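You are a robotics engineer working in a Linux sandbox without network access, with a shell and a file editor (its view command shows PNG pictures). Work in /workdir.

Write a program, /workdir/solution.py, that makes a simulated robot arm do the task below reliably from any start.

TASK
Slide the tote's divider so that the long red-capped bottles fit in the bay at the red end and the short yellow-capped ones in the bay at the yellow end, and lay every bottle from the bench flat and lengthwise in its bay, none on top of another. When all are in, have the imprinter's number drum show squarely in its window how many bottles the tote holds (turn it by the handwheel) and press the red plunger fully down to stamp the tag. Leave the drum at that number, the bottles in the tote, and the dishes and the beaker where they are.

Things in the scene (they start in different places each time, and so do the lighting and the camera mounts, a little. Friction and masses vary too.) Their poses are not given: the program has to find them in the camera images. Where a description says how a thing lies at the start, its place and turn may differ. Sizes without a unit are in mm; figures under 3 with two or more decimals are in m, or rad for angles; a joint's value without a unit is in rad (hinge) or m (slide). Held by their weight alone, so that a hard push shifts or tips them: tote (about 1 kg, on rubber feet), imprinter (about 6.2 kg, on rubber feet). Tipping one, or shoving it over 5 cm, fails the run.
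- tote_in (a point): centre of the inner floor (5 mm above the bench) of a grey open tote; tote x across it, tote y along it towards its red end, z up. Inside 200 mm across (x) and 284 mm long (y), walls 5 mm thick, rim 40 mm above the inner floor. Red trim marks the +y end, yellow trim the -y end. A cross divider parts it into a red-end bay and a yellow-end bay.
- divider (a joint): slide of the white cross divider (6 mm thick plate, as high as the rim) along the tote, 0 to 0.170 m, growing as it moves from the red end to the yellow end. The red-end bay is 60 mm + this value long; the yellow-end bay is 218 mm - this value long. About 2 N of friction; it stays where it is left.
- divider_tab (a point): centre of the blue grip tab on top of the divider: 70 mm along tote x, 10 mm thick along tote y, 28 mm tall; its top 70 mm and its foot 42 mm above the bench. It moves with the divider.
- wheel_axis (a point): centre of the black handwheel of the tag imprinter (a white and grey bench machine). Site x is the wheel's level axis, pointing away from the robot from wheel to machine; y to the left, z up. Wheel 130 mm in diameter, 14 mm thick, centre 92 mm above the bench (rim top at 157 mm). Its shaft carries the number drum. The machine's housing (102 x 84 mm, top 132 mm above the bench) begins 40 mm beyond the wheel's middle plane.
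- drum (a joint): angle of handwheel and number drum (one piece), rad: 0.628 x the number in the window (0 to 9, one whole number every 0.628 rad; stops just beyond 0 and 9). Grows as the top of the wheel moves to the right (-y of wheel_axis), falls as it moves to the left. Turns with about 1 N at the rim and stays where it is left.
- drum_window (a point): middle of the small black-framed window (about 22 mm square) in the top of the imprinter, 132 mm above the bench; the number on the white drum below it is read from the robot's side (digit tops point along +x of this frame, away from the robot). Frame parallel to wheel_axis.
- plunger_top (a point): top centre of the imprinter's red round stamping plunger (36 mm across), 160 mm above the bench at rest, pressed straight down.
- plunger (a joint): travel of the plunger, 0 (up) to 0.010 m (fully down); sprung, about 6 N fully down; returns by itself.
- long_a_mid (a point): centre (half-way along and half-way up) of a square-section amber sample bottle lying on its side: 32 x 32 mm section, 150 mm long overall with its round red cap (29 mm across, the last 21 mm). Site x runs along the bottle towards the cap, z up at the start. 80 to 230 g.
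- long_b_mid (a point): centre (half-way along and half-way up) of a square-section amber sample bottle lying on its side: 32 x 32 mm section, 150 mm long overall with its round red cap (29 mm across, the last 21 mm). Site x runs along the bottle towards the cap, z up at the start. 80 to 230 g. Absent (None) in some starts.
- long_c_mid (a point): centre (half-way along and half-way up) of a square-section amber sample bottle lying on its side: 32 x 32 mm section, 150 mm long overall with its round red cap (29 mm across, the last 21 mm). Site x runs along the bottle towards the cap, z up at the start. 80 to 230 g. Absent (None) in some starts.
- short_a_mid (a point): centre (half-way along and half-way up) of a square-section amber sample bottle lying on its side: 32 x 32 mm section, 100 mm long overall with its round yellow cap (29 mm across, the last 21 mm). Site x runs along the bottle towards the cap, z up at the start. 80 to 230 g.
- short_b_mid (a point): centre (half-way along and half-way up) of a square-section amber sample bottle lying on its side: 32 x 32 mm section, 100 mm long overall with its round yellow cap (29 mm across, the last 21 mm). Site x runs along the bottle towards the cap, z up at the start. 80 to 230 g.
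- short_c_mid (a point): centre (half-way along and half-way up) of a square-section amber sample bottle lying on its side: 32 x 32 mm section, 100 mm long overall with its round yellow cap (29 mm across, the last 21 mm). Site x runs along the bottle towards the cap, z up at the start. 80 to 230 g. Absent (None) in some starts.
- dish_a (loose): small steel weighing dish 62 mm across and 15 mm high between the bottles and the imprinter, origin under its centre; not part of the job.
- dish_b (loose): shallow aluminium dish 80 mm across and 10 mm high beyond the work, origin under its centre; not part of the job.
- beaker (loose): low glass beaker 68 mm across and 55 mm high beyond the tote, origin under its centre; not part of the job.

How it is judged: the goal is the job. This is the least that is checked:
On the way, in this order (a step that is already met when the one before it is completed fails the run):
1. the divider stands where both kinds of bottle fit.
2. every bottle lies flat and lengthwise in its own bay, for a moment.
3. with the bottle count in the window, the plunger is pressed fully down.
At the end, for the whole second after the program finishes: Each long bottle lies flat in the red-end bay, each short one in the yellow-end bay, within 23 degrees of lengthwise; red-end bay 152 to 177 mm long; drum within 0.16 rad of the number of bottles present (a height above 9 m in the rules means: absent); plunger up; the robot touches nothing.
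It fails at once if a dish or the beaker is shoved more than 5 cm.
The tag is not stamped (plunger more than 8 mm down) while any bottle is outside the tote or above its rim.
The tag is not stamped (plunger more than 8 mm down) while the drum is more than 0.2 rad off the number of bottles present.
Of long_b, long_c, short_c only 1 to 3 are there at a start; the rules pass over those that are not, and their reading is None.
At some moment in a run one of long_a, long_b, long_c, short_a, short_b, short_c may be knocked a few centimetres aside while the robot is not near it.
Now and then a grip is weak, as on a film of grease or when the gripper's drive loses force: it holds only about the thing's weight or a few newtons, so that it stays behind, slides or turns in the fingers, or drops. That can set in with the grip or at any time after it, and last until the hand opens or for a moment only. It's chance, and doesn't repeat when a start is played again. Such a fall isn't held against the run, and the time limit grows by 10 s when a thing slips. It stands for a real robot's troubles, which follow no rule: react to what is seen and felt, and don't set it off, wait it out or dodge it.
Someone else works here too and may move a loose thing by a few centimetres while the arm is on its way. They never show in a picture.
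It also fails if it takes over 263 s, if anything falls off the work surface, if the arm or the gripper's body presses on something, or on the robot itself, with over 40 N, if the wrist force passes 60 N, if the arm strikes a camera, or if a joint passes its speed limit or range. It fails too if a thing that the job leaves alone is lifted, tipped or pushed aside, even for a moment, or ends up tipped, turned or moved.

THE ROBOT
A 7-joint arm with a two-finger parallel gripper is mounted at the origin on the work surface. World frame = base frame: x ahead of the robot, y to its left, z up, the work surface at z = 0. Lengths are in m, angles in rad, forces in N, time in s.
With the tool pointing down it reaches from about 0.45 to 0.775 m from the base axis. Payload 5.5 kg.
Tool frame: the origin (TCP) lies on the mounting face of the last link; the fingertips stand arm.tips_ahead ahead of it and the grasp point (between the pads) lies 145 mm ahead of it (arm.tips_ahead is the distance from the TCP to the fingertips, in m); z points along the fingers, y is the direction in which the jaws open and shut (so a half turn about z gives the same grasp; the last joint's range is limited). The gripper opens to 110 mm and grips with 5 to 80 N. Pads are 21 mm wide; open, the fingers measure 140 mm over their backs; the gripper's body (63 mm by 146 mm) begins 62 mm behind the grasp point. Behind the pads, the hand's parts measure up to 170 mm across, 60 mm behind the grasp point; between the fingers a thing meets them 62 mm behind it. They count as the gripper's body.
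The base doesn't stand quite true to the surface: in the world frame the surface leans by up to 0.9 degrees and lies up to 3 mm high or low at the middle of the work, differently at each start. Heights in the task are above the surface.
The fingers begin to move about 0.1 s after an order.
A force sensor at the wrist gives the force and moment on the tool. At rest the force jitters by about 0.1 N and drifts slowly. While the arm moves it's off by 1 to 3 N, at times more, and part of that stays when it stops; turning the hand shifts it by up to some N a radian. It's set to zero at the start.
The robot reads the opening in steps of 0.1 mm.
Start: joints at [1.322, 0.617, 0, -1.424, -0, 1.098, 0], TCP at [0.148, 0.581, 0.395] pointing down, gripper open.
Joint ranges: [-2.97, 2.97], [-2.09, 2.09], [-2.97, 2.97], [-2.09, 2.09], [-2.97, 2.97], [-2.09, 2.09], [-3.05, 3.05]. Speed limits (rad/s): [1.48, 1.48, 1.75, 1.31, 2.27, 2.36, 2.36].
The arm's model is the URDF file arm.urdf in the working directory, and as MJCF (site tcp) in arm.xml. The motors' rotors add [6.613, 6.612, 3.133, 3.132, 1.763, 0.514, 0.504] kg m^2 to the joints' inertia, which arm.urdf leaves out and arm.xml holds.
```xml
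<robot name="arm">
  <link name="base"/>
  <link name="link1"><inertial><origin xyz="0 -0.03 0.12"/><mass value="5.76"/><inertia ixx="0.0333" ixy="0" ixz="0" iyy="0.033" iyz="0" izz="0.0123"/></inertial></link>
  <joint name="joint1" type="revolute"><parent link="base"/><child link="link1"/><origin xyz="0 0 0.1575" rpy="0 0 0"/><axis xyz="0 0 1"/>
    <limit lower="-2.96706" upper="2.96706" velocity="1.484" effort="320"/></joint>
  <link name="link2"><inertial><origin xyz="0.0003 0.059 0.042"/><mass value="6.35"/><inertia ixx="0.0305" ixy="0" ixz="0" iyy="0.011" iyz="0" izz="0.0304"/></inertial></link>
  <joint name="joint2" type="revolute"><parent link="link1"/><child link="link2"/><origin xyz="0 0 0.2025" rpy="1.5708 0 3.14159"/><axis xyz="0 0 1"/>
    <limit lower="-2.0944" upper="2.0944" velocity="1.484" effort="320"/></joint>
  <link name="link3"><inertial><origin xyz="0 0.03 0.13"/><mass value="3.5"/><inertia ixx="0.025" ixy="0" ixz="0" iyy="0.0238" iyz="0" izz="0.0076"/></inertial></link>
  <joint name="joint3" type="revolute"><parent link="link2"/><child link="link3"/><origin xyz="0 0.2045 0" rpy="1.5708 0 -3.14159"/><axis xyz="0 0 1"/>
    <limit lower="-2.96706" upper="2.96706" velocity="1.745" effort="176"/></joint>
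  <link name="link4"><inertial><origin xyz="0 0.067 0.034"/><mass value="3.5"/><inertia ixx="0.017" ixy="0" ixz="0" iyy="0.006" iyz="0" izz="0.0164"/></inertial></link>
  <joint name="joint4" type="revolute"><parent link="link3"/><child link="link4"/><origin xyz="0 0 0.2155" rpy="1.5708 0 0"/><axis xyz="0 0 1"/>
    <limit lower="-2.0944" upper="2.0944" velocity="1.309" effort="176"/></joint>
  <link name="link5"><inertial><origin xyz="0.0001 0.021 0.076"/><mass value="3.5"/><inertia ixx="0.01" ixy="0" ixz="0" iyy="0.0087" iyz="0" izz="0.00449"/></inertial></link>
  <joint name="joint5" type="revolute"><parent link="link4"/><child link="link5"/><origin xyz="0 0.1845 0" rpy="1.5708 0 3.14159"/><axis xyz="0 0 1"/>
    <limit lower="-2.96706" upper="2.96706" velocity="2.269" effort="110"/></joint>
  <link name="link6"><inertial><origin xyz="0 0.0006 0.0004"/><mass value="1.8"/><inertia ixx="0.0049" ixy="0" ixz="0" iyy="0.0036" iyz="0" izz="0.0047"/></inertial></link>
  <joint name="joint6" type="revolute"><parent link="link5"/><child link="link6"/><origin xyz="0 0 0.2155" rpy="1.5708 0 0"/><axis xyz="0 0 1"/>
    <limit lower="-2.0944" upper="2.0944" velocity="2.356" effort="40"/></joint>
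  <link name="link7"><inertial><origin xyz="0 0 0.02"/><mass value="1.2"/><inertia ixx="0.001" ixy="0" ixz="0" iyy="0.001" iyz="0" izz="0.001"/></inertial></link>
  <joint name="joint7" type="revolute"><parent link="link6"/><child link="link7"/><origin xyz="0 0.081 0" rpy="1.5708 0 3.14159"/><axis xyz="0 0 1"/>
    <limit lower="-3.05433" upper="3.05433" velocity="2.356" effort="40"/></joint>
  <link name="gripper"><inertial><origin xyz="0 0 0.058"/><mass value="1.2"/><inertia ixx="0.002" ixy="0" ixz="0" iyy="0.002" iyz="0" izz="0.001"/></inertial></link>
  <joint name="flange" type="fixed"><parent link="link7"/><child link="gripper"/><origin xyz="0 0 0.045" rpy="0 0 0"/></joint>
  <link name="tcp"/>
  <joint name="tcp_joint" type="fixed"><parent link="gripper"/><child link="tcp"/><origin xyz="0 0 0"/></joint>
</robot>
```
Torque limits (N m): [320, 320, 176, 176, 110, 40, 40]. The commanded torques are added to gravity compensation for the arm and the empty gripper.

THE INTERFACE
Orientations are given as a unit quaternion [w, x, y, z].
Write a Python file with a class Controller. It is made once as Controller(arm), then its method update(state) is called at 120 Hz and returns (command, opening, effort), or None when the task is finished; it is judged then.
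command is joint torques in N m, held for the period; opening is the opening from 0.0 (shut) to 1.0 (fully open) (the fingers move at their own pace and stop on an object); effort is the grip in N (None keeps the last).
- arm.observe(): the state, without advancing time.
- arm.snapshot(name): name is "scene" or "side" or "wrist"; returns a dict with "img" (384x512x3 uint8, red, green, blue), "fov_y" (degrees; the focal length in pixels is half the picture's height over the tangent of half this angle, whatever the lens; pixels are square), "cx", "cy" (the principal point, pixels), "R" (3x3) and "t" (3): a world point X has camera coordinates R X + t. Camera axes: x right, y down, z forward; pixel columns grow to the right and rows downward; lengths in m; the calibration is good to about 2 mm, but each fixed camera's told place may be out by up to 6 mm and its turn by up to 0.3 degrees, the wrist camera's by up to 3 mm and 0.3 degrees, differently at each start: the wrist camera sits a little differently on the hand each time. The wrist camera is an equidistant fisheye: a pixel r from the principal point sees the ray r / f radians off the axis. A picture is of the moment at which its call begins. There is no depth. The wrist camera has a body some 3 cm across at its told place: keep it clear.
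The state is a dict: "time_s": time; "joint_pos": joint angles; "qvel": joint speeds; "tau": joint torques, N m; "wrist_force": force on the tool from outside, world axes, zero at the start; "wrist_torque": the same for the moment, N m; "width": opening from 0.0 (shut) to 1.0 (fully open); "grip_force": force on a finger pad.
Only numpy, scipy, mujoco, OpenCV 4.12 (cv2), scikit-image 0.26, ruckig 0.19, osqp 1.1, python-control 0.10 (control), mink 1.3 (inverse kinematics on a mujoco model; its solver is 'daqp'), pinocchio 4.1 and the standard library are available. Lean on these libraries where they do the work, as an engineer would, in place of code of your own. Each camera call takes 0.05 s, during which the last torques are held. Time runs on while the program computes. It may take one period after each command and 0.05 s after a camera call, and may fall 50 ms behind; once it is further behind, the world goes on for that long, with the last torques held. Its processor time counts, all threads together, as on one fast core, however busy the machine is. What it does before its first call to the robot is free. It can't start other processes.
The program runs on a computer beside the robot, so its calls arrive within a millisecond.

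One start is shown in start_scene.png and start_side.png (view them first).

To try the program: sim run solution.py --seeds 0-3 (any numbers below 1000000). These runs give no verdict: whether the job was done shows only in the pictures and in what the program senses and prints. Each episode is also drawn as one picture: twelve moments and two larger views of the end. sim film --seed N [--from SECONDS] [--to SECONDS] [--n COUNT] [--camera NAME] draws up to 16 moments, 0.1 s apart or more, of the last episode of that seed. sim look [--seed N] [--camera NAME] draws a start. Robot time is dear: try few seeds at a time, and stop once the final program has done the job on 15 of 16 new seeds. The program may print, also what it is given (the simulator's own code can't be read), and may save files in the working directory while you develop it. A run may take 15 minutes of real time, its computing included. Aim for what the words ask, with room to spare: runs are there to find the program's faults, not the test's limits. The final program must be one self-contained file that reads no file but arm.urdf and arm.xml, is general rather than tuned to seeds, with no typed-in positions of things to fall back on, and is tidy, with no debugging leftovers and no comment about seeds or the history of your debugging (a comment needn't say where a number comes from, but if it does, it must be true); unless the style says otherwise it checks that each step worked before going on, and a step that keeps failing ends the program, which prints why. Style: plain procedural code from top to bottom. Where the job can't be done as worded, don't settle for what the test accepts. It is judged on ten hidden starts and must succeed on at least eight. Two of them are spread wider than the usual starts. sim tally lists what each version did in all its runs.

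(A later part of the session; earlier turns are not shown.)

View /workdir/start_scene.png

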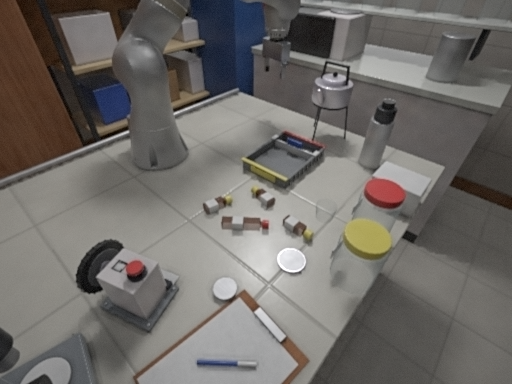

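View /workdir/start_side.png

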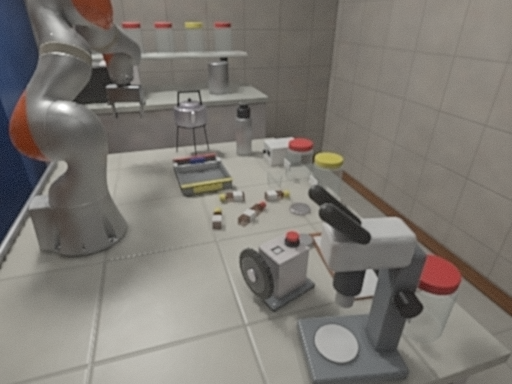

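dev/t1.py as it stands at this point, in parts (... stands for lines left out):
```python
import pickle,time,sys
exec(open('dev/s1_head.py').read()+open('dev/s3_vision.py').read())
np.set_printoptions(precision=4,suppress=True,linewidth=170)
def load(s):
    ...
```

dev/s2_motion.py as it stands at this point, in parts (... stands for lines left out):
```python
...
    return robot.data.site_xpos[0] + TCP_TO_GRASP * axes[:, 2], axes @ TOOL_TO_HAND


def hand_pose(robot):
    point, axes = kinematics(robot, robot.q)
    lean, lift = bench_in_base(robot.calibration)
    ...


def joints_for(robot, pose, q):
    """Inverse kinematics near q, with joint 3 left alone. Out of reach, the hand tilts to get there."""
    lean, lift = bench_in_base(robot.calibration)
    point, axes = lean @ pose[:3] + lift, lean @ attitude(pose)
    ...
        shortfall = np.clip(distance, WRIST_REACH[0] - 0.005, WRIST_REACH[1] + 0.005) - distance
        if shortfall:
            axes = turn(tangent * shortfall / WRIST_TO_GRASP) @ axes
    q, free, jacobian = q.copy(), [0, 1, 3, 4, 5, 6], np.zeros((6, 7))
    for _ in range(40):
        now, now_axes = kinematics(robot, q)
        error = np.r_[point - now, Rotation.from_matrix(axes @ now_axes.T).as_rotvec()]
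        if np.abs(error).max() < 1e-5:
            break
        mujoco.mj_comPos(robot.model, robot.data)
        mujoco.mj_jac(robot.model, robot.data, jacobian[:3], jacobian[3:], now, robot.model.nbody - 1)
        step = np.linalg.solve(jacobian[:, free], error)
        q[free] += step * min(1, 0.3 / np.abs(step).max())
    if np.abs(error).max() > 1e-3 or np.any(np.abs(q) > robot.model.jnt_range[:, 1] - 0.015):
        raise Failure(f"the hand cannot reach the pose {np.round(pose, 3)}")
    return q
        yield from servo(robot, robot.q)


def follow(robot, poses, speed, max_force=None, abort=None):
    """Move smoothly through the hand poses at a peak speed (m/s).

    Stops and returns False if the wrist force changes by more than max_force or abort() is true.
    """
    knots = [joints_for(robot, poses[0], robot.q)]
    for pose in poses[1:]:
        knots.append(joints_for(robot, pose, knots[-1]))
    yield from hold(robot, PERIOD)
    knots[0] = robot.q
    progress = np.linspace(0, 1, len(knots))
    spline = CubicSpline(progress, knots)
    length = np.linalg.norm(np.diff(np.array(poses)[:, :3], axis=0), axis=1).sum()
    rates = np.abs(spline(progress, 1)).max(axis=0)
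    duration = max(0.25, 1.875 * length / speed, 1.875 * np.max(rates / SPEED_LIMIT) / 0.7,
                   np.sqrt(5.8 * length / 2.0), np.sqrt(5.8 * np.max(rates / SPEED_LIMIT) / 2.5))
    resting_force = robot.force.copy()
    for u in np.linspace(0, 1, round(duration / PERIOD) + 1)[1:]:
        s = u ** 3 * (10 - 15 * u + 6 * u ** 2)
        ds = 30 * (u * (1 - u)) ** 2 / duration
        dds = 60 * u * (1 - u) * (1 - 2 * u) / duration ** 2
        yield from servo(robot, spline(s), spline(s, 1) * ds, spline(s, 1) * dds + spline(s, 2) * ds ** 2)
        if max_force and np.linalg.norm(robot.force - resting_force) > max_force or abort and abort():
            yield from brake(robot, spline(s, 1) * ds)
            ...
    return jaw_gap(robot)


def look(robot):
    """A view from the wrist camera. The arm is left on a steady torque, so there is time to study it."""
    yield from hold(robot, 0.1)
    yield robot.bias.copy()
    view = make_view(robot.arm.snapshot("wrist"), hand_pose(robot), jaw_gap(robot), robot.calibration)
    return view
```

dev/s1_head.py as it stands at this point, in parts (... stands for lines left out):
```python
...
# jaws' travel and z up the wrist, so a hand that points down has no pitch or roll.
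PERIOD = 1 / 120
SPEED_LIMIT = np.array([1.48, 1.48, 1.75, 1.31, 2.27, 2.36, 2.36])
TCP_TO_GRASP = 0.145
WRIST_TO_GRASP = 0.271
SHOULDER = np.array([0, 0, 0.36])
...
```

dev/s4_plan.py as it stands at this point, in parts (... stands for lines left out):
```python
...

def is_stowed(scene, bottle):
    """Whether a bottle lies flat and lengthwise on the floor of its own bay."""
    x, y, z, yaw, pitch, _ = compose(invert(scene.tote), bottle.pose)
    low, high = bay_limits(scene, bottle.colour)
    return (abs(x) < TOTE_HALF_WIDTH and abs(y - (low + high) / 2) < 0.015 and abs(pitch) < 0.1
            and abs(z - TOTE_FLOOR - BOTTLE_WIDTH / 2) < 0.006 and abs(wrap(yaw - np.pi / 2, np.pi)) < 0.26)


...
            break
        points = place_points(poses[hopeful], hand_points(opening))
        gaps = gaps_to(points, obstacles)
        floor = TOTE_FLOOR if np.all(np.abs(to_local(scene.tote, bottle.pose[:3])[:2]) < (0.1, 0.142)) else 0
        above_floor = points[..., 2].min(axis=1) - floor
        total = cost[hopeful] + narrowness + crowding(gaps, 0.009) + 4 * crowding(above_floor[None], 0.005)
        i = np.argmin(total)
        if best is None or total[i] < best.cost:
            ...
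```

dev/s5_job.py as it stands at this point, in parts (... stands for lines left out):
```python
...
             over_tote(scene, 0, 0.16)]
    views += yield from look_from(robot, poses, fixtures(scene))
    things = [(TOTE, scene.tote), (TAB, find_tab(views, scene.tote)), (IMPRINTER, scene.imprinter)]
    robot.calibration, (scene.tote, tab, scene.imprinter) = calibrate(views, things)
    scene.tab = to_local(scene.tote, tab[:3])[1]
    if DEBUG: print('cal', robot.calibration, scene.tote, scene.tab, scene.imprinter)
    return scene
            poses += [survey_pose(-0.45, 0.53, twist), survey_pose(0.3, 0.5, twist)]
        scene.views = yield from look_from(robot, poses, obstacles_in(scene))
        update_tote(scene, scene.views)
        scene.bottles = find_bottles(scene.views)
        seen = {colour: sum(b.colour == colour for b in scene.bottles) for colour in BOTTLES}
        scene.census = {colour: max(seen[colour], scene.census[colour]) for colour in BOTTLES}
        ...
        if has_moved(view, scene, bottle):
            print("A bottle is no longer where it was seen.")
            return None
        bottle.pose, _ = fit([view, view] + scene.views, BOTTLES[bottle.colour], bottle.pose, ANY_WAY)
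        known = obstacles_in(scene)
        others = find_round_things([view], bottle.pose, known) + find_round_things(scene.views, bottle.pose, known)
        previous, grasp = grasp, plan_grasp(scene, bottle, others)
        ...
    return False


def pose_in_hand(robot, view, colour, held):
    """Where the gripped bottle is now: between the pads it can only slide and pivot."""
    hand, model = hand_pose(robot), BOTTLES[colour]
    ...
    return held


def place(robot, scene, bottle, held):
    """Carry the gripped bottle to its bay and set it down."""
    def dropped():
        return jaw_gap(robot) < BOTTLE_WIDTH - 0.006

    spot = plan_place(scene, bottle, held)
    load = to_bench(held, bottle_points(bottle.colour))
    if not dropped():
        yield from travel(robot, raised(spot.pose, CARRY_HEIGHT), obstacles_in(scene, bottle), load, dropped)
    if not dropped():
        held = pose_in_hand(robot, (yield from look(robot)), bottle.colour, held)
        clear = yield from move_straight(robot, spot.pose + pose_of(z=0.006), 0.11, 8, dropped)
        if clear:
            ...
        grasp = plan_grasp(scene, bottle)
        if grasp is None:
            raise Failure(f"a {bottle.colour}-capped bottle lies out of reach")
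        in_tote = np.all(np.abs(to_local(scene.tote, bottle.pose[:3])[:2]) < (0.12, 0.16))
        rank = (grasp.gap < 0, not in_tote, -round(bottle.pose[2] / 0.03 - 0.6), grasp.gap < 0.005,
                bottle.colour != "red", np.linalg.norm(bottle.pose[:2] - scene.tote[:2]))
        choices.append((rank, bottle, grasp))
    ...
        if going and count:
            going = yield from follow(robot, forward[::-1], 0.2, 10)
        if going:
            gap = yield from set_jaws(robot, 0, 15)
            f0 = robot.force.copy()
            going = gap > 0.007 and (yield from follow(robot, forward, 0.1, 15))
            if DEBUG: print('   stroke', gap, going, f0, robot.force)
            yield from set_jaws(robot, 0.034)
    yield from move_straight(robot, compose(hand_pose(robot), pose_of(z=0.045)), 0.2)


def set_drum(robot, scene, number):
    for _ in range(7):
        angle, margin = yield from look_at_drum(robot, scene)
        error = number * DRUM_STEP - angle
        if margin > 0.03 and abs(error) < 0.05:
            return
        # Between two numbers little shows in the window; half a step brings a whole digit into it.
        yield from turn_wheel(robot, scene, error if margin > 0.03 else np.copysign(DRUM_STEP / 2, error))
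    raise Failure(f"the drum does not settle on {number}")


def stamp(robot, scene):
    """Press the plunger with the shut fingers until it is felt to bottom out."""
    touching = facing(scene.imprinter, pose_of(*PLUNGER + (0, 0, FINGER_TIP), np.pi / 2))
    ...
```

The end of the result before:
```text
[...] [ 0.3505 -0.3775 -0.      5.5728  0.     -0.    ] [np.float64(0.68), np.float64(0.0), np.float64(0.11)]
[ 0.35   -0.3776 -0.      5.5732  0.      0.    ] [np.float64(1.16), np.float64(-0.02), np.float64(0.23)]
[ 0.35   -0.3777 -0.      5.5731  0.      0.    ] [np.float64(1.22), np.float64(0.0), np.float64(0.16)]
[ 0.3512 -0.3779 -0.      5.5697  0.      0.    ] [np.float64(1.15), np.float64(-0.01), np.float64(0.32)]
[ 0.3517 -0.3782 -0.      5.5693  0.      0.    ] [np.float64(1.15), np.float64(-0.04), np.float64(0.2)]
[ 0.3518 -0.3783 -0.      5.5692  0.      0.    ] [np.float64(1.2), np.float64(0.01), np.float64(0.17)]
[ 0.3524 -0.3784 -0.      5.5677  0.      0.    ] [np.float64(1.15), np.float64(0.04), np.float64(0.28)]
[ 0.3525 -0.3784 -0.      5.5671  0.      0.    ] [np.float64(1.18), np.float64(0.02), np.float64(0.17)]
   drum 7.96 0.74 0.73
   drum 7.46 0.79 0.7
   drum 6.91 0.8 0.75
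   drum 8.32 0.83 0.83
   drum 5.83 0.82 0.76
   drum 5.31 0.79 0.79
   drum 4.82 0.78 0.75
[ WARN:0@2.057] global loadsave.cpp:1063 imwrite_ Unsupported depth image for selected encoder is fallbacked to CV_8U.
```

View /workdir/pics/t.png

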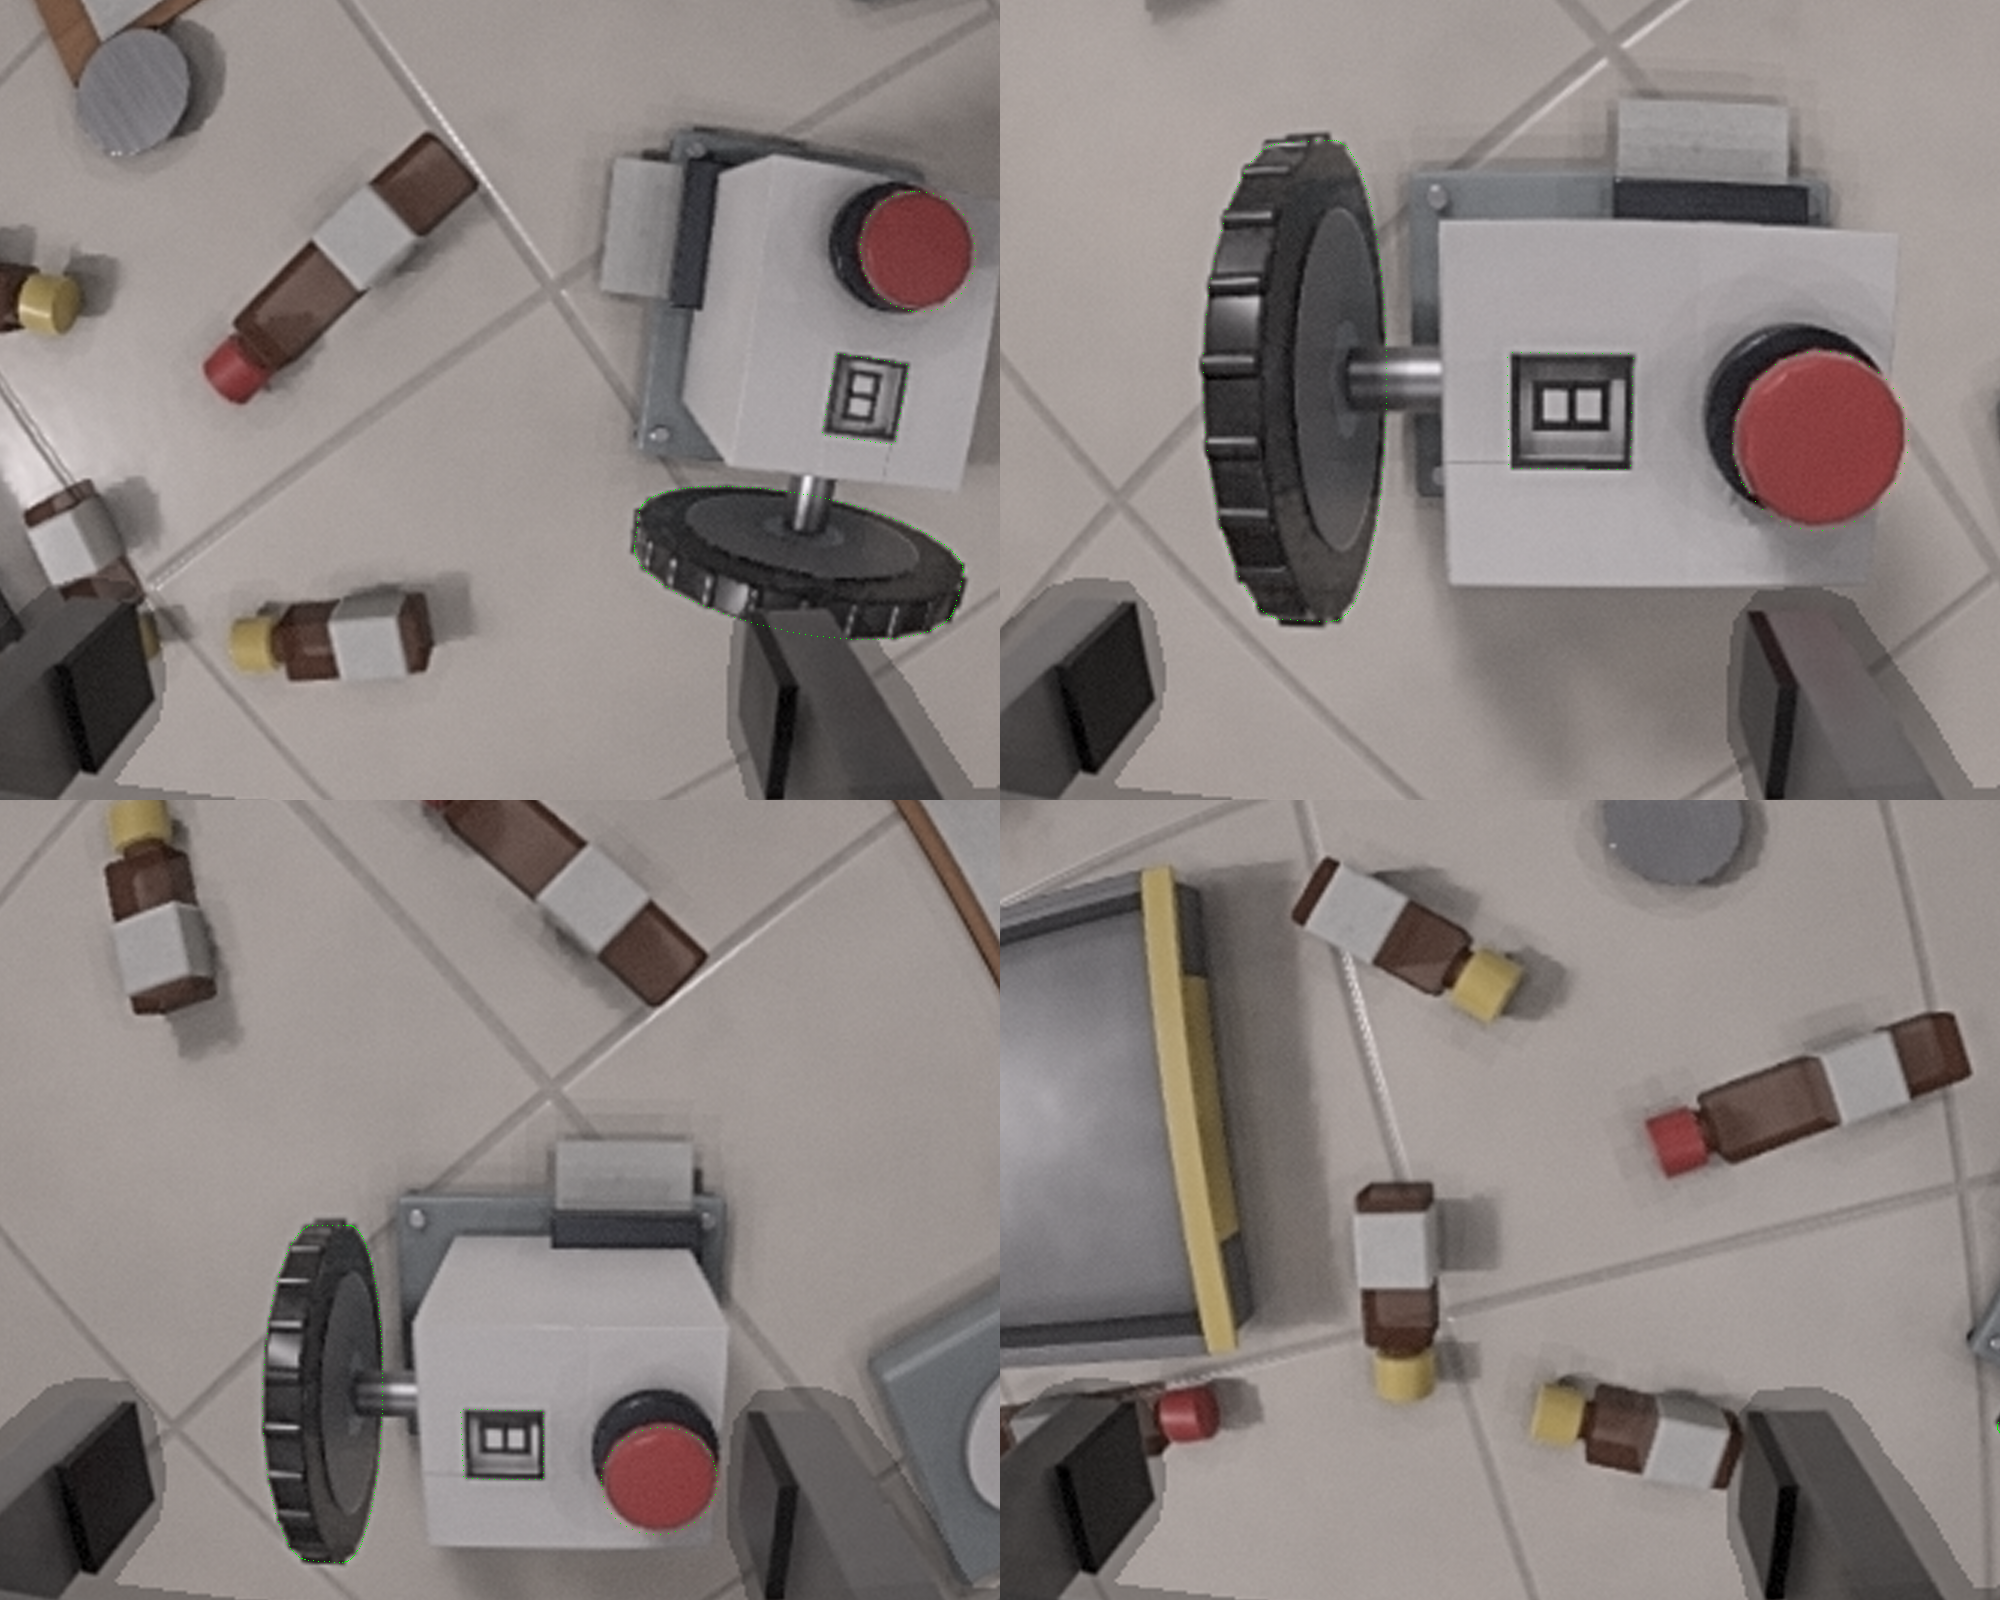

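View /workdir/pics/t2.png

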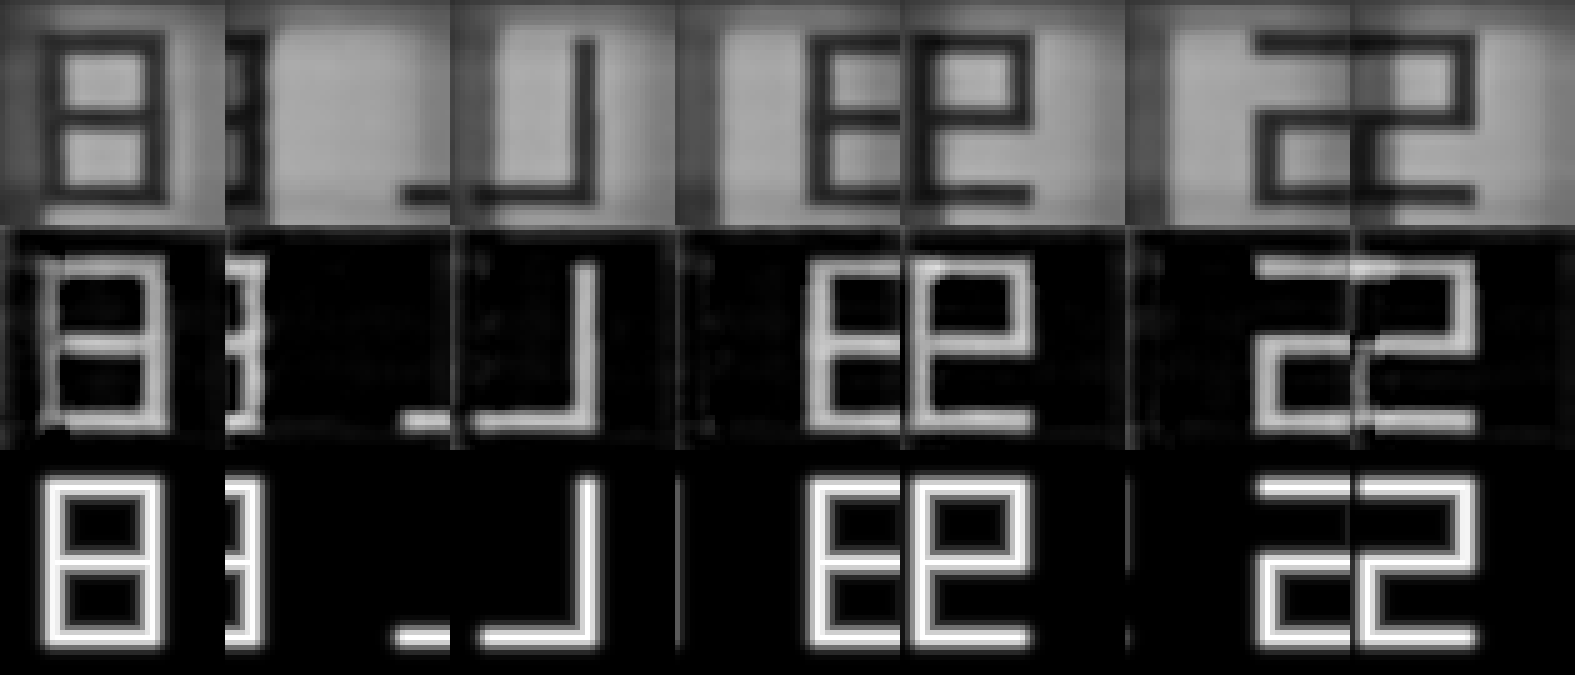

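```bash
cd /workdir; python - <<'E'
def sub(s,a,b):
    assert a in s, a
    return s.replace(a,b)
def between(s,a,b,new):
    i=s.index(a); j=s.index(b,i) if b else len(s); return s[:i]+new+s[j:]
s=open('dev/s3_vision.py').read()
s=sub(s,"ring(0.018, 24)","ring(0.0185, 24)")
s=between(s,"def calibrate(","def axis_points",'''def calibrate(views, things):
    """Fit the camera's mount, the bench plane and the level (model, pose) things together."""
    poses = np.array([pose for _, pose in things])
    calibration = np.zeros(9)
    for reach in (5, 3, 2):
        edges = []
        for view in views:
            found = [find_edges(view, model, pose, reach) for (model, _), pose in zip(things, poses)]
            owners = np.repeat(np.arange(len(things)), [len(points) for points, _, _ in found])
            edges.append((view, owners, *map(np.vstack, zip(*found))))

        def errors(x):
            poses[:, [0, 1, 3]] = x[9:].reshape(-1, 3)
            axes, parts = attitude(poses), [x[:9] / CALIBRATION_SPREAD]
            for view, owners, points, normals, pixels in edges:
                aim(view, x[:9])
                placed = np.einsum("nij,nj->ni", axes[owners], points) + poses[owners, :3]
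                parts.append(np.sum((project(view, placed) - pixels) * normals, axis=1))
            return np.concatenate(parts)

        start = np.r_[calibration, poses[:, [0, 1, 3]].ravel()]
        x = least_squares(errors, start, loss="cauchy", f_scale=reach / 3, x_scale="jac", max_nfev=4).x
        calibration = x[:9]
        errors(x)
    return calibration, poses


''')
s=between(s,"def examine_bottle(","def find_bottles",'''def in_tote(tote, pose):
    return bool(np.all(np.abs(to_local(tote, pose[:3])[:2]) < (TOTE_HALF_WIDTH, TOTE_HALF_LENGTH)))


def fit_bottle(views, colour, pose, tote):
    """A bottle near this pose. It is taken to lie flat unless it is clearly raised or tilted."""
    pose, _ = fit(views, BOTTLES[colour], pose, ANY_WAY)
    level = BOTTLE_WIDTH / 2 + TOTE_FLOOR * in_tote(tote, pose)
    flat = pose[2] < level + 0.006 and abs(pose[4]) < 0.1 or pose[2] < level - 0.005
    if flat:
        pose, _ = fit(views, BOTTLES[colour], pose_of(*pose[:2], level, pose[3]), ON_BENCH, (5, 2.5))
    return SimpleNamespace(colour=colour, pose=pose, flat=flat, score=match(views, BOTTLES[colour], pose[None])[0])


def examine_bottle(views, colour, pose, tote):
    """Refine a guess at a bottle; if it fits badly, search among raised and tilted poses too."""
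    bottle = fit_bottle(views, colour, pose, tote)
    if bottle.score > 0.8 or len(views) == 1:
        return bottle
    rng, spread = np.random.default_rng(0), np.array([0.012, 0.012, 0.02, 0.2, 0.35, 0])
    for _ in range(7):
        trials = pose + spread * rng.standard_normal((300, 6))
        trials[:, 2] = np.clip(trials[:, 2], 0.014, 0.09)
        elite = trials[np.argsort(match(views, BOTTLES[colour], trials))[-20:]]
        pose, spread = elite.mean(axis=0), 0.3 * spread + 0.8 * elite.std(axis=0)
    return max(bottle, fit_bottle(views, colour, pose, tote), key=lambda b: b.score)


''')
s=sub(s,"def find_bottles(views):","def find_bottles(views, tote):")
s=sub(s,'''    rng = np.random.default_rng(0)
    candidates''','    candidates')
s=sub(s,"candidate.pose, rng)","candidate.pose, tote)")
s=sub(s,"    things = []\n    for radius, height, least_score","    found = []\n    for radius, height, least_score")
s=between(s,"        centre = plane[np.unravel_index","def digit_strip",'''        if score.max() > least_score:
            found.append((score.max(), plane[np.unravel_index(np.argmax(score), score.shape)], radius, height))
    things = []
    for _, centre, radius, height in sorted(found, key=lambda item: -item[0]):
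        if distances(np.array([*centre, 0.005]), known + things).min() > radius - 0.012:
            things.append(obstacle(pose_of(*centre), (0, 0), (0, 0), (0, height), radius + 0.002))
    return things


''')
s=between(s,"def read_drum",None,'''def read_drum(view, imprinter):
    """The drum's angle, and by how much this reading fits better than that of any other number."""
    step, half = 0.0125, 19
    along, angles = np.arange(-22, 23) * 0.0005, np.arange(-half - 3, half + 4) * step
    x, angle = np.meshgrid(along, angles, indexing="ij")
    surface = np.dstack([WINDOW[0] + x, DRUM_RADIUS * np.sin(angle), AXLE_HEIGHT + DRUM_RADIUS * np.cos(angle)])
    pixels = project(view, to_bench(imprinter, surface)).astype(np.float32)
    patch = cv2.remap(-view.contrast["dark"], pixels, None, cv2.INTER_LINEAR)
    # Ink is what is darker than the drum around it, in the light or in the window's shadow.
    paper = cv2.morphologyEx(patch, cv2.MORPH_CLOSE, np.ones((9, 9), np.uint8))
    ink = ramp(1 - patch / paper, 0.12, 0.36)[3:-3, 3:-3]
    strip_angles = np.arange(-0.15 - half * step, 9 * DRUM_STEP + 0.15 + half * step, step)
    scores = cv2.matchTemplate(digit_strip(along, strip_angles), ink, cv2.TM_CCOEFF_NORMED).max(axis=0)
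    readings = strip_angles[half:-half]
    best = readings[np.argmax(scores)]
    if DEBUG: print('   drum', round(best / DRUM_STEP, 2), scores.max().round(2), scores[np.abs(readings - best) > 0.2].max().round(2))
    return best, scores.max() - scores[np.abs(readings - best) > 0.2].max()


''')
s=sub(s,"np.exp(-(dx[:, None] ** 2 + dy ** 2) / 0.0011 ** 2)","ramp(np.hypot(dx[:, None], dy), 0.0016, 0.0009)")
open('dev/s3_vision.py','w').write(s)

s=open('dev/s2_motion.py').read()
s=sub(s,'''def follow(robot, poses, speed, max_force=None, abort=None):''','''def follow(robot, poses, speed, max_force=None, abort=None, free_force=None):''')
s=sub(s,'''abort() is true.
    """''','''abort() is true.
    Given free_force, the wrist force without contact, the hand gives way to loads over a few newtons.
    """''')
s=sub(s,'''    knots[0] = robot.q
''','''    drifted = np.abs(robot.q - robot.state["joint_pos"]).max() > 0.001
    knots[0] = np.array(robot.state["joint_pos"]) if drifted else robot.q
''')
s=sub(s,'''    resting_force = robot.force.copy()
''','''    resting_force, give = robot.force.copy(), np.zeros(7)
''')
s=sub(s,'''        yield from servo(robot, spline(s), spline''','''        if free_force is not None:
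            load = robot.force - free_force
            velocity = 0.0008 * load * ramp(np.linalg.norm(load), 1.5, 5)
            give[MOVING_JOINTS] += np.linalg.solve(jacobian(robot, robot.q), np.r_[velocity, 0, 0, 0]) * PERIOD
        yield from servo(robot, spline(s) + give, spline''')
s=sub(s,'''def hand_pose(robot):''','''def jacobian(robot, q):
    """Velocity and spin of the hand for each of the moving joints."""
    point, _ = kinematics(robot, q)
    mujoco.mj_comPos(robot.model, robot.data)
    result = np.zeros((6, 7))
    mujoco.mj_jac(robot.model, robot.data, result[:3], result[3:], point, robot.model.nbody - 1)
    return result[:, MOVING_JOINTS]


def hand_pose(robot):''')
s=sub(s,"    q, free, jacobian = q.copy(), [0, 1, 3, 4, 5, 6], np.zeros((6, 7))\n","    q = q.copy()\n")
s=between(s,"        mujoco.mj_comPos(robot.model, robot.data)\n        mujoco.mj_jac(robot.model, robot.data, jacobian","    if np.abs(error).max() > 1e-3",'''        step = np.linalg.solve(jacobian(robot, q), error)
        q[MOVING_JOINTS] += step * min(1, 0.3 / np.abs(step).max())
''')
s=sub(s,"near q, with joint 3 left alone.","near q.")
s=between(s,"def look(robot)",None,'''def look(robot):
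    """A view from the wrist camera. The arm is left balanced, so that there is time to study it."""
    yield from hold(robot, 0.15)
    if robot.opening > BOTTLE_WIDTH:
        robot.bias[:] = 0
    yield robot.bias.copy()
    return make_view(robot.arm.snapshot("wrist"), hand_pose(robot), jaw_gap(robot), robot.calibration)


''')
open('dev/s2_motion.py','w').write(s)
s=open('dev/s1_head.py').read()
s=sub(s,"TCP_TO_GRASP =","MOVING_JOINTS = [0, 1, 3, 4, 5, 6]  # the third joint stays at zero, which keeps the elbow up\nTCP_TO_GRASP =")
open('dev/s1_head.py','w').write(s)

s=open('dev/s4_plan.py').read()
s=sub(s,'''x, y, z, yaw, pitch, _ = compose''','''x, y, _, yaw, _, _ = compose''')
s=sub(s,'''(abs(x) < TOTE_HALF_WIDTH and abs(y - (low + high) / 2) < 0.015 and abs(pitch) < 0.1
            and abs(z - TOTE_FLOOR - BOTTLE_WIDTH / 2) < 0.006 and abs''','''(bottle.flat and abs(x) < TOTE_HALF_WIDTH and abs(y - (low + high) / 2) < 0.015
            and abs''')
s=sub(s,'''        floor = TOTE_FLOOR if np.all(np.abs(to_local(scene.tote, bottle.pose[:3])[:2]) < (0.1, 0.142)) else 0
        above_floor = points[..., 2].min(axis=1) - floor
''','''        above_floor = points[..., 2].min(axis=1) - TOTE_FLOOR * in_tote(scene.tote, bottle.pose)
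''')
open('dev/s4_plan.py','w').write(s)

s=open('dev/s5_job.py').read()
s=sub(s,'''    robot.calibration, (scene.tote, tab, scene.imprinter) = calibrate(views, things)
''','''    things += [(BOTTLES[b.colour], pose_of(*b.pose[:2], BOTTLE_WIDTH / 2, b.pose[3]))
               for b in find_bottles(views[:4], scene.tote)]
    robot.calibration, (scene.tote, tab, scene.imprinter, *_) = calibrate(views, things)
''')
s=sub(s,"find_bottles(scene.views)","find_bottles(scene.views, scene.tote)")
s=sub(s,"        bottle.pose, _ = fit([view, view] + scene.views, BOTTLES[bottle.colour], bottle.pose, ANY_WAY)\n",
"        bottle.pose = fit_bottle([view, view] + scene.views, bottle.colour, bottle.pose, scene.tote).pose\n")
s=between(s,"def pose_in_hand","def place(",'''def pose_in_hand(robot, colour, held):
    """Look at the gripped bottle, which can slide and pivot between the pads. Returns its pose or None."""
    view = yield from look(robot)
    hand, model = hand_pose(robot), BOTTLES[colour]
    pose, agreeing = fit([view], model, compose(hand, held), ANY_WAY, (6, 3))
    seen = compose(invert(hand), pose)
    if DEBUG: print('   t=%.1f in hand' % robot.state['time_s'], held, seen, agreeing, match([view], model, np.array([compose(hand, held), pose])), robot.force, robot.state['wrist_torque'], round(robot.state['grip_force'], 1), round(jaw_gap(robot), 4))
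    return held


''')
s=sub(s,"held = pose_in_hand(robot, (yield from look(robot)), bottle.colour, held)","held = yield from pose_in_hand(robot, bottle.colour, held)")
s=sub(s,"    spot = plan_place(scene, bottle, held)\n","    held = yield from pose_in_hand(robot, bottle.colour, held)\n    spot = plan_place(scene, bottle, held)\n")
s=sub(s,'''        in_tote = np.all(np.abs(to_local(scene.tote, bottle.pose[:3])[:2]) < (0.12, 0.16))
        rank = (grasp.gap < 0, not in_tote, -round(bottle.pose[2] / 0.03 - 0.6), grasp.gap < 0.005,''','''        rank = (grasp.gap < 0, bottle.flat, not in_tote(scene.tote, bottle.pose), grasp.gap < 0.005,''')
s=sub(s,'''            gap = yield from set_jaws(robot, 0, 15)
''','''            free_force = robot.force.copy()
            gap = yield from set_jaws(robot, 0, 10)
''')
s=sub(s,"follow(robot, forward, 0.1, 15))","follow(robot, forward, 0.08, 15, free_force=free_force))")
s=sub(s,"gap, going, f0, robot.force)","gap, going, f0 - free_force, robot.force - free_force)")
s=between(s,"def set_drum","def stamp",'''def set_drum(robot, scene, number):
    for _ in range(7):
        angle, margin = yield from look_at_drum(robot, scene)
        error, off_centre = number * DRUM_STEP - angle, wrap(angle, DRUM_STEP)
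        if abs(error) < 0.05:
            return
        # Parts of digits can look alike, so a doubtful one is first brought fully into the window.
        yield from turn_wheel(robot, scene, -off_centre if margin < 0.03 and abs(off_centre) > 0.1 else error)
    raise Failure(f"the drum does not settle on {number}")


''')
open('dev/s5_job.py','w').write(s)
E
sh dev/build.sh; python dev/t5.py | grep drum;  sim run dev/run.py --seeds 0-1 > dev/out.txt; grep -v "^          " dev/out.txt
```

```text
   drum 7.96 0.88 0.83
   drum 7.46 0.97 0.8
   drum 6.89 0.98 0.76
   drum 8.32 0.97 0.97
   drum 5.83 0.94 0.89
   drum 5.31 0.94 0.85
   drum 4.8 0.92 0.88
seed 0: ran (156.42 s, 11.32 s of it while the program computed)
  peaks (forces smoothed over 0.04 s; joint_speed as a share of its limit): {'wrist_N': 9.19, 'joint_speed': 0.7}; upsets: ['long_b knocked at 46.3 s']
  printed:
    key 399466
       rejected yellow [0.4199 0.1659 0.018  2.1    0.     0.    ] 0.52 [ 0.418   0.1711  0.0373  2.201  -0.8228 -0.5176] 0.35
    cal [-0.0022 -0.0045 -0.0023  0.0011 -0.     -0.0003  0.0063  0.0023  0.0053] [ 0.462   0.3331  0.      6.1764 -0.     -0.    ] 0.06274385261628332 [ 0.4356 -0.4449 -0.      0.2247  0.      0.    ]
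    tab 0.00984923076923077 [ 0.1446 -0.308   0.7098]
    tab 0.00984923076923077 [ 0.3429 -0.4837 -0.4911]
       rejected yellow [0.4103 0.1545 0.018  2.3    0.     0.    ] 0.5 [ 0.3966  0.1485  0.0217  2.4685 -0.6856  0.074 ] 0.31
    t=31.4 survey {'red': 3, 'yellow': 3} tote [ 0.4601  0.3125 -0.1065] -0.026
    t=33.3 pick red [ 0.6289  0.0415  0.016   0.4194 -0.     -0.    ] rel [-0.011 -0.     0.002 -0.     0.     0.   ] 0.052 0.026 1.1 [array([ 0.7429, -0.0425,  0.0275]), array([ 0.7469, -0.0645,  0.005 ]), array([0.7689, 0.1095, 0.0275])]
       grip True True 0.03168 44.98242974281311 [ 0.507  -0.5506  0.029 ]
       t=36.4 in hand [ 0.011 -0.    -0.002  0.     0.    -0.   ] [ 0.011  -0.0002 -0.003  -0.0021 -0.0569 -0.0221] 38 [0.7571 0.7207] [ 0.8136 -0.2898 -1.3849] [-0.0116 -0.0192  0.003 ] 45.0 0.0317
       t=39.8 in hand [ 0.011 -0.    -0.002  0.     0.    -0.   ] [ 0.0116 -0.0006 -0.0021 -0.0044 -0.0777 -0.0002] 36 [0.725 0.725] [-0.2053 -1.9175 -1.2558] [-0.0704 -0.0069  0.0145] 45.0 0.0317
    t=41.6 place True [-0.058   0.0705  0.0238 -1.5708 -0.      0.    ] dz 0.0008 0.006 [-0.1877 -1.5175 -0.3003]
       rejected yellow [0.3957 0.1431 0.018  2.7    0.     0.    ] 0.5 [ 0.3913  0.1391  0.016   2.6731 -0.     -0.    ] 0.25
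    t=46.0 survey {'red': 3, 'yellow': 3} tote [ 0.46    0.3125 -0.1063] -0.0257
    A bottle is no longer where it was seen.
       rejected yellow [0.3957 0.1431 0.018  2.7    0.     0.    ] 0.5 [ 0.3946  0.1388  0.016   2.6722  0.     -0.    ] 0.25
    t=51.4 survey {'red': 3, 'yellow': 3} tote [ 0.46    0.3125 -0.1066] -0.0257
    A bottle is no longer where it was seen.
       rejected yellow [0.4103 0.1545 0.018  2.3    0.     0.    ] 0.5 [ 0.398   0.1525  0.0261  2.8949 -0.09    0.2329] 0.19
    t=56.8 survey {'red': 3, 'yellow': 3} tote [ 0.46    0.3125 -0.1064] -0.0257
    A bottle is no longer where it was seen.
    t=62.2 survey {'red': 3, 'yellow': 3} tote [ 0.46    0.3125 -0.1067] -0.0256
    A bottle is no longer where it was seen.
       rejected yellow [0.3957 0.1431 0.018  2.7    0.     0.    ] 0.5 [ 0.3906  0.139   0.016   2.6849 -0.     -0.    ] 0.25
    t=67.5 survey {'red': 3, 'yellow': 3} tote [ 0.46    0.3125 -0.1065] -0.0256
    A bottle is no longer where it was seen.
    t=72.9 survey {'red': 3, 'yellow': 3} tote [ 0.4601  0.3125 -0.1065] -0.0257
    A bottle is no longer where it was seen.
       rejected yellow [0.3957 0.1431 0.018  2.7    0.     0.    ] 0.5 [ 0.394   0.1391  0.016   2.6494 -0.     -0.    ] 0.26
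    t=78.2 survey {'red': 3, 'yellow': 3} tote [ 0.4601  0.3124 -0.1064] -0.0256
    A bottle is no longer where it was seen.
       rejected yellow [0.4103 0.1545 0.018  2.3    0.     0.    ] 0.5 [ 0.3968  0.1521  0.0248  2.8705 -0.1485  0.2385] 0.19
    t=83.7 survey {'red': 3, 'yellow': 3} tote [ 0.46    0.3125 -0.1064] -0.0257
    A bottle is no longer where it was seen.
    t=89.1 survey {'red': 3, 'yellow': 3} tote [ 0.46    0.3125 -0.1066] -0.0257
    A bottle is no longer where it was seen.
    t=94.4 survey {'red': 3, 'yellow': 3} tote [ 0.46    0.3124 -0.1062] -0.0257
    A bottle is no longer where it was seen.
    t=99.8 survey {'red': 3, 'yellow': 3} tote [ 0.4601  0.3125 -0.1065] -0.0257
    A bottle is no longer where it was seen.
    t=105.1 survey {'red': 3, 'yellow': 3} tote [ 0.46    0.3125 -0.1065] -0.0257
    A bottle is no longer where it was seen.
       rejected yellow [0.3957 0.1431 0.018  2.7    0.     0.    ] 0.5 [ 0.3942  0.1392  0.016   2.7105 -0.      0.    ] 0.27
    t=110.4 survey {'red': 3, 'yellow': 3} tote [ 0.46    0.3125 -0.1066] -0.0257
    A bottle is no longer where it was seen.
    t=115.8 survey {'red': 3, 'yellow': 3} tote [ 0.46    0.3125 -0.1065] -0.0257
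    A bottle is no longer where it was seen.
    t=121.1 survey {'red': 3, 'yellow': 3} tote [ 0.46    0.3125 -0.1065] -0.0257
    A bottle is no longer where it was seen.
    t=126.4 survey {'red': 3, 'yellow': 3} tote [ 0.46    0.3125 -0.1065] -0.0257
    A bottle is no longer where it was seen.
    t=131.7 survey {'red': 3, 'yellow': 3} tote [ 0.46    0.3124 -0.1067] -0.0257
    A bottle is no longer where it was seen.
    t=137.1 survey {'red': 3, 'yellow': 3} tote [ 0.46    0.3125 -0.1064] -0.0256
    A bottle is no longer where it was seen.
    t=142.4 survey {'red': 3, 'yellow': 3} tote [ 0.46    0.3125 -0.1067] -0.0257
    A bottle is no longer where it was seen.
    t=147.7 survey {'red': 3, 'yellow': 3} tote [ 0.4601  0.3125 -0.1067] -0.0257
    A bottle is no longer where it was seen.
    t=153.2 survey {'red': 3, 'yellow': 3} tote [ 0.4601  0.3124 -0.1064] -0.0257
    A bottle is no longer where it was seen.
    Stopped: the bottles are still not all in their bays after many tries.
seed 1: ran (153.83 s, 3.94 s of it while the program computed)
  peaks (forces smoothed over 0.04 s; joint_speed as a share of its limit): {'wrist_N': 14.29, 'joint_speed': 0.7}; upsets: ['short_a knocked at 38.7 s']
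  printed:
    key 431775
    cal [-0.0023 -0.0012 -0.0015 -0.0024 -0.0004 -0.0003 -0.0021  0.012   0.0076] [ 0.3945  0.2279  0.      0.1513 -0.     -0.    ] 0.03272267800594287 [ 0.3969 -0.4684  0.      0.2811  0.      0.    ]
    tab 0.00984923076923077 [-0.8381  0.4045  0.2878]
    t=26.7 survey {'red': 2, 'yellow': 3} tote [0.3947 0.228  0.1516] -0.0255
    t=28.3 pick red [ 0.6042  0.0028  0.016   6.2361 -0.     -0.    ] rel [-0.011  0.     0.002  0.     0.    -0.   ] 0.052 0.0211 1.0 [array([ 0.6982, -0.1272,  0.0275])]
       grip True True 0.03168 44.99442279338837 [-0.5651  0.3975 -0.5228]
       t=31.4 in hand [ 0.011  0.    -0.002  0.     0.    -0.   ] [ 0.0111 -0.0004 -0.0021 -0.0031 -0.0389 -0.0133] 43 [0.7475 0.7096] [-0.9374 -0.1076 -1.4493] [ 0.008  -0.0098  0.0004] 45.0 0.0317
       t=34.0 in hand [ 0.011  0.    -0.002  0.     0.    -0.   ] [ 0.0113 -0.0004 -0.0027 -0.0043 -0.0524 -0.0191] 43 [0.725 0.725] [-0.7163  0.7363 -1.4552] [-0.0059 -0.0135  0.0167] 45.0 0.0317
    t=35.8 place True [-0.058   0.0707  0.024  -1.5708 -0.      0.    ] dz 0.001 0.006 [-0.3089  1.4834 -0.495 ]
       rejected red [0.3966 0.3749 0.018  0.4    0.     0.    ] 0.52 [ 0.377   0.3627  0.0284  0.2841 -0.1731  0.2783] 0.31
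    t=40.1 survey {'red': 2, 'yellow': 3} tote [0.3948 0.2279 0.1519] -0.0255
    t=42.4 pick red [ 0.6539 -0.1212  0.016   4.6175 -0.     -0.    ] rel [0.015 0.    0.002 0.    0.    0.   ] 0.052 0.0065 3.2 [array([ 0.7259, -0.1012,  0.0275]), array([ 0.7379, -0.0752,  0.0275])]
       grip True True 0.03168 44.99700486660004 [-0.803   0.96   -0.0012]
       t=45.4 in hand [-0.015  0.    -0.002  0.    -0.    -0.   ] [-0.0155 -0.     -0.0031 -0.006  -0.027  -0.0259] 24 [0.575 0.575] [-0.867   1.1011 -1.6666] [-0.0621 -0.0156  0.0158] 45.0 0.0317
       t=47.0 in hand [-0.015  0.    -0.002  0.    -0.    -0.   ] [-0.0156 -0.0005  0.0014  0.0007  0.0323 -0.0172] 21 [0.575 0.575] [-1.0912  0.9664 -1.5022] [-0.0354 -0.0343  0.0238] 45.0 0.0317
    t=48.8 place True [ 0.058   0.0448  0.024  -1.5708 -0.      0.    ] dz 0.001 0.006 [-0.6923  1.0266 -0.7627]
       rejected red [0.4187 0.3585 0.018  1.1    0.     0.    ] 0.54 [ 0.4199  0.3441  0.0479  0.8085  0.0355 -0.1182] 0.46
    t=52.9 survey {'red': 2, 'yellow': 3} tote [0.3947 0.2279 0.152 ] -0.0255
    t=54.9 pick yellow [ 0.5679  0.1687  0.016   1.5151 -0.     -0.    ] rel [ 0.001  0.     0.002  0.     0.    -0.   ] 0.052 0.0112 1.3 []
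       grip True True 0.03168 44.95694696903229 [ 0.1779 -0.0665  0.5594]
       t=57.9 in hand [-0.001 -0.    -0.002  0.     0.    -0.   ] [-0.0012  0.     -0.0022  0.0058 -0.0401 -0.0514] 19 [0.6125 0.65  ] [ 0.2477  0.3109 -0.9665] [ 0.0169 -0.051   0.0125] 45.0 0.0317
       t=61.5 in hand [-0.001 -0.    -0.002  0.     0.    -0.   ] [-0.0006 -0.0003 -0.0013 -0.0107 -0.0463 -0.0259] 26 [0.6125 0.65  ] [-0.8989  0.7288 -1.0183] [ 0.0089 -0.0107  0.0216] 45.0 0.0317
    t=63.3 place True [ 0.058  -0.0862  0.0234 -1.5708 -0.      0.    ] dz 0.0004 0.006 [-0.2001  1.0809 -0.0854]
       rejected red [0.4187 0.3585 0.018  1.1    0.     0.    ] 0.54 [ 0.4207  0.3435  0.0489  0.8344  0.0875 -0.2093] 0.43
    t=67.1 survey {'red': 2, 'yellow': 3} tote [0.3947 0.2279 0.1519] -0.0254
    t=68.6 pick yellow [ 0.4976 -0.0958  0.016   3.422   0.      0.    ] rel [ 0.001   0.      0.002   3.1416  0.     -0.    ] 0.052 0.026 1.1 []
       grip True True 0.03168 44.991281032562256 [-0.6609 -0.2117 -0.4869]
       t=71.6 in hand [ 0.001  -0.     -0.002  -3.1416  0.      0.    ] [ 0.0008  0.0002 -0.0059 -3.1329  0.0259  0.0449] 21 [0.3875 0.5   ] [-0.6015  0.093  -1.6543] [-0.0306 -0.0274 -0.0013] 45.0 0.0317
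       t=74.3 in hand [ 0.001  -0.     -0.002  -3.1416  0.      0.    ] [ 0.002  -0.0006  0.      3.1378  0.0073 -0.0164] 17 [0.3875 0.35  ] [-0.8398  0.8496 -1.2419] [0.0383 0.0045 0.0198] 45.0 0.0317
    t=76.1 place True [-0.     -0.0842  0.0238 -1.5708 -0.      0.    ] dz 0.0008 0.006 [-0.4907  1.1584 -0.422 ]
       rejected red [0.4187 0.3585 0.018  1.1    0.     0.    ] 0.55 [ 0.4206  0.3432  0.0429  0.8316 -0.0736 -0.1808] 0.43
    t=80.0 survey {'red': 2, 'yellow': 3} tote [0.3947 0.2279 0.1518] -0.0255
    t=81.4 pick yellow [ 0.5098 -0.1809  0.016   3.5127  0.      0.    ] rel [ 0.001   0.      0.002   3.1416  0.     -0.    ] 0.052 0.0308 1.2 [array([ 0.6298, -0.2989,  0.0075]), array([ 0.6338, -0.2669,  0.0275])]
       grip True True 0.03168 44.99466419219971 [-0.5719 -0.0483 -0.5822]
       t=84.5 in hand [ 0.001  -0.     -0.002  -3.1416  0.      0.    ] [ 0.0011 -0.     -0.0052 -3.134   0.0327  0.0474] 20 [0.3875 0.4625] [-0.6999 -0.1116 -0.8129] [ 0.0309 -0.0219  0.0022] 45.0 0.0317
       t=88.0 in hand [ 0.001  -0.     -0.002  -3.1416  0.      0.    ] [ 0.002  -0.0017 -0.0007 -3.1311  0.0205  0.044 ] 22 [0.3875 0.35  ] [-0.8391  1.0428 -0.6309] [ 0.0799 -0.3482  0.0052] 45.0 0.0317
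    t=89.8 place True [-0.0576 -0.0843  0.0267 -1.5708 -0.     -0.21  ] dz 0.0004 0.0031 [ 0.1343  1.1601 -0.1557]
       rejected red [0.4212 0.3537 0.018  1.     0.     0.    ] 0.59 [ 0.4239  0.3427  0.0458  0.9077  0.025  -0.7421] 0.21
    t=97.1 survey {'red': 2, 'yellow': 3} tote [0.3947 0.2279 0.1518] -0.0255
       drum 2.77 0.95 0.94
       stroke 0.01391076923076923 True [-1.5977 -0.5768  1.6244] [-1.0842 -0.5331 -0.2714]
       drum 8.0 0.91 0.88
       stroke 0.01391076923076923 True [-1.5485 -1.0026  0.2771] [-1.1977  0.1649 -0.5457]
       stroke 0.01391076923076923 True [-1.9664 -0.5897  0.3288] [-1.5926  0.5273 -0.1332]
       stroke 0.01391076923076923 True [-1.7526 -0.4206  1.7268] [-1.3122  0.5749 -0.635 ]
       drum 5.04 0.95 0.87
    t=151.3 stamp True 0.011350694003855577 [-0.7866  2.4559 14.5213]
    Done: 5 bottles stowed and the tag stamped.
seed 0 drawn, picture: /workdir/pics/film_18_0.png
seed 1 drawn, picture: /workdir/pics/film_18_1.png
2 run
[ WARN:0@2.075] global loadsave.cpp:1063 imwrite_ Unsupported depth image for selected encoder is fallbacked to CV_8U.
```

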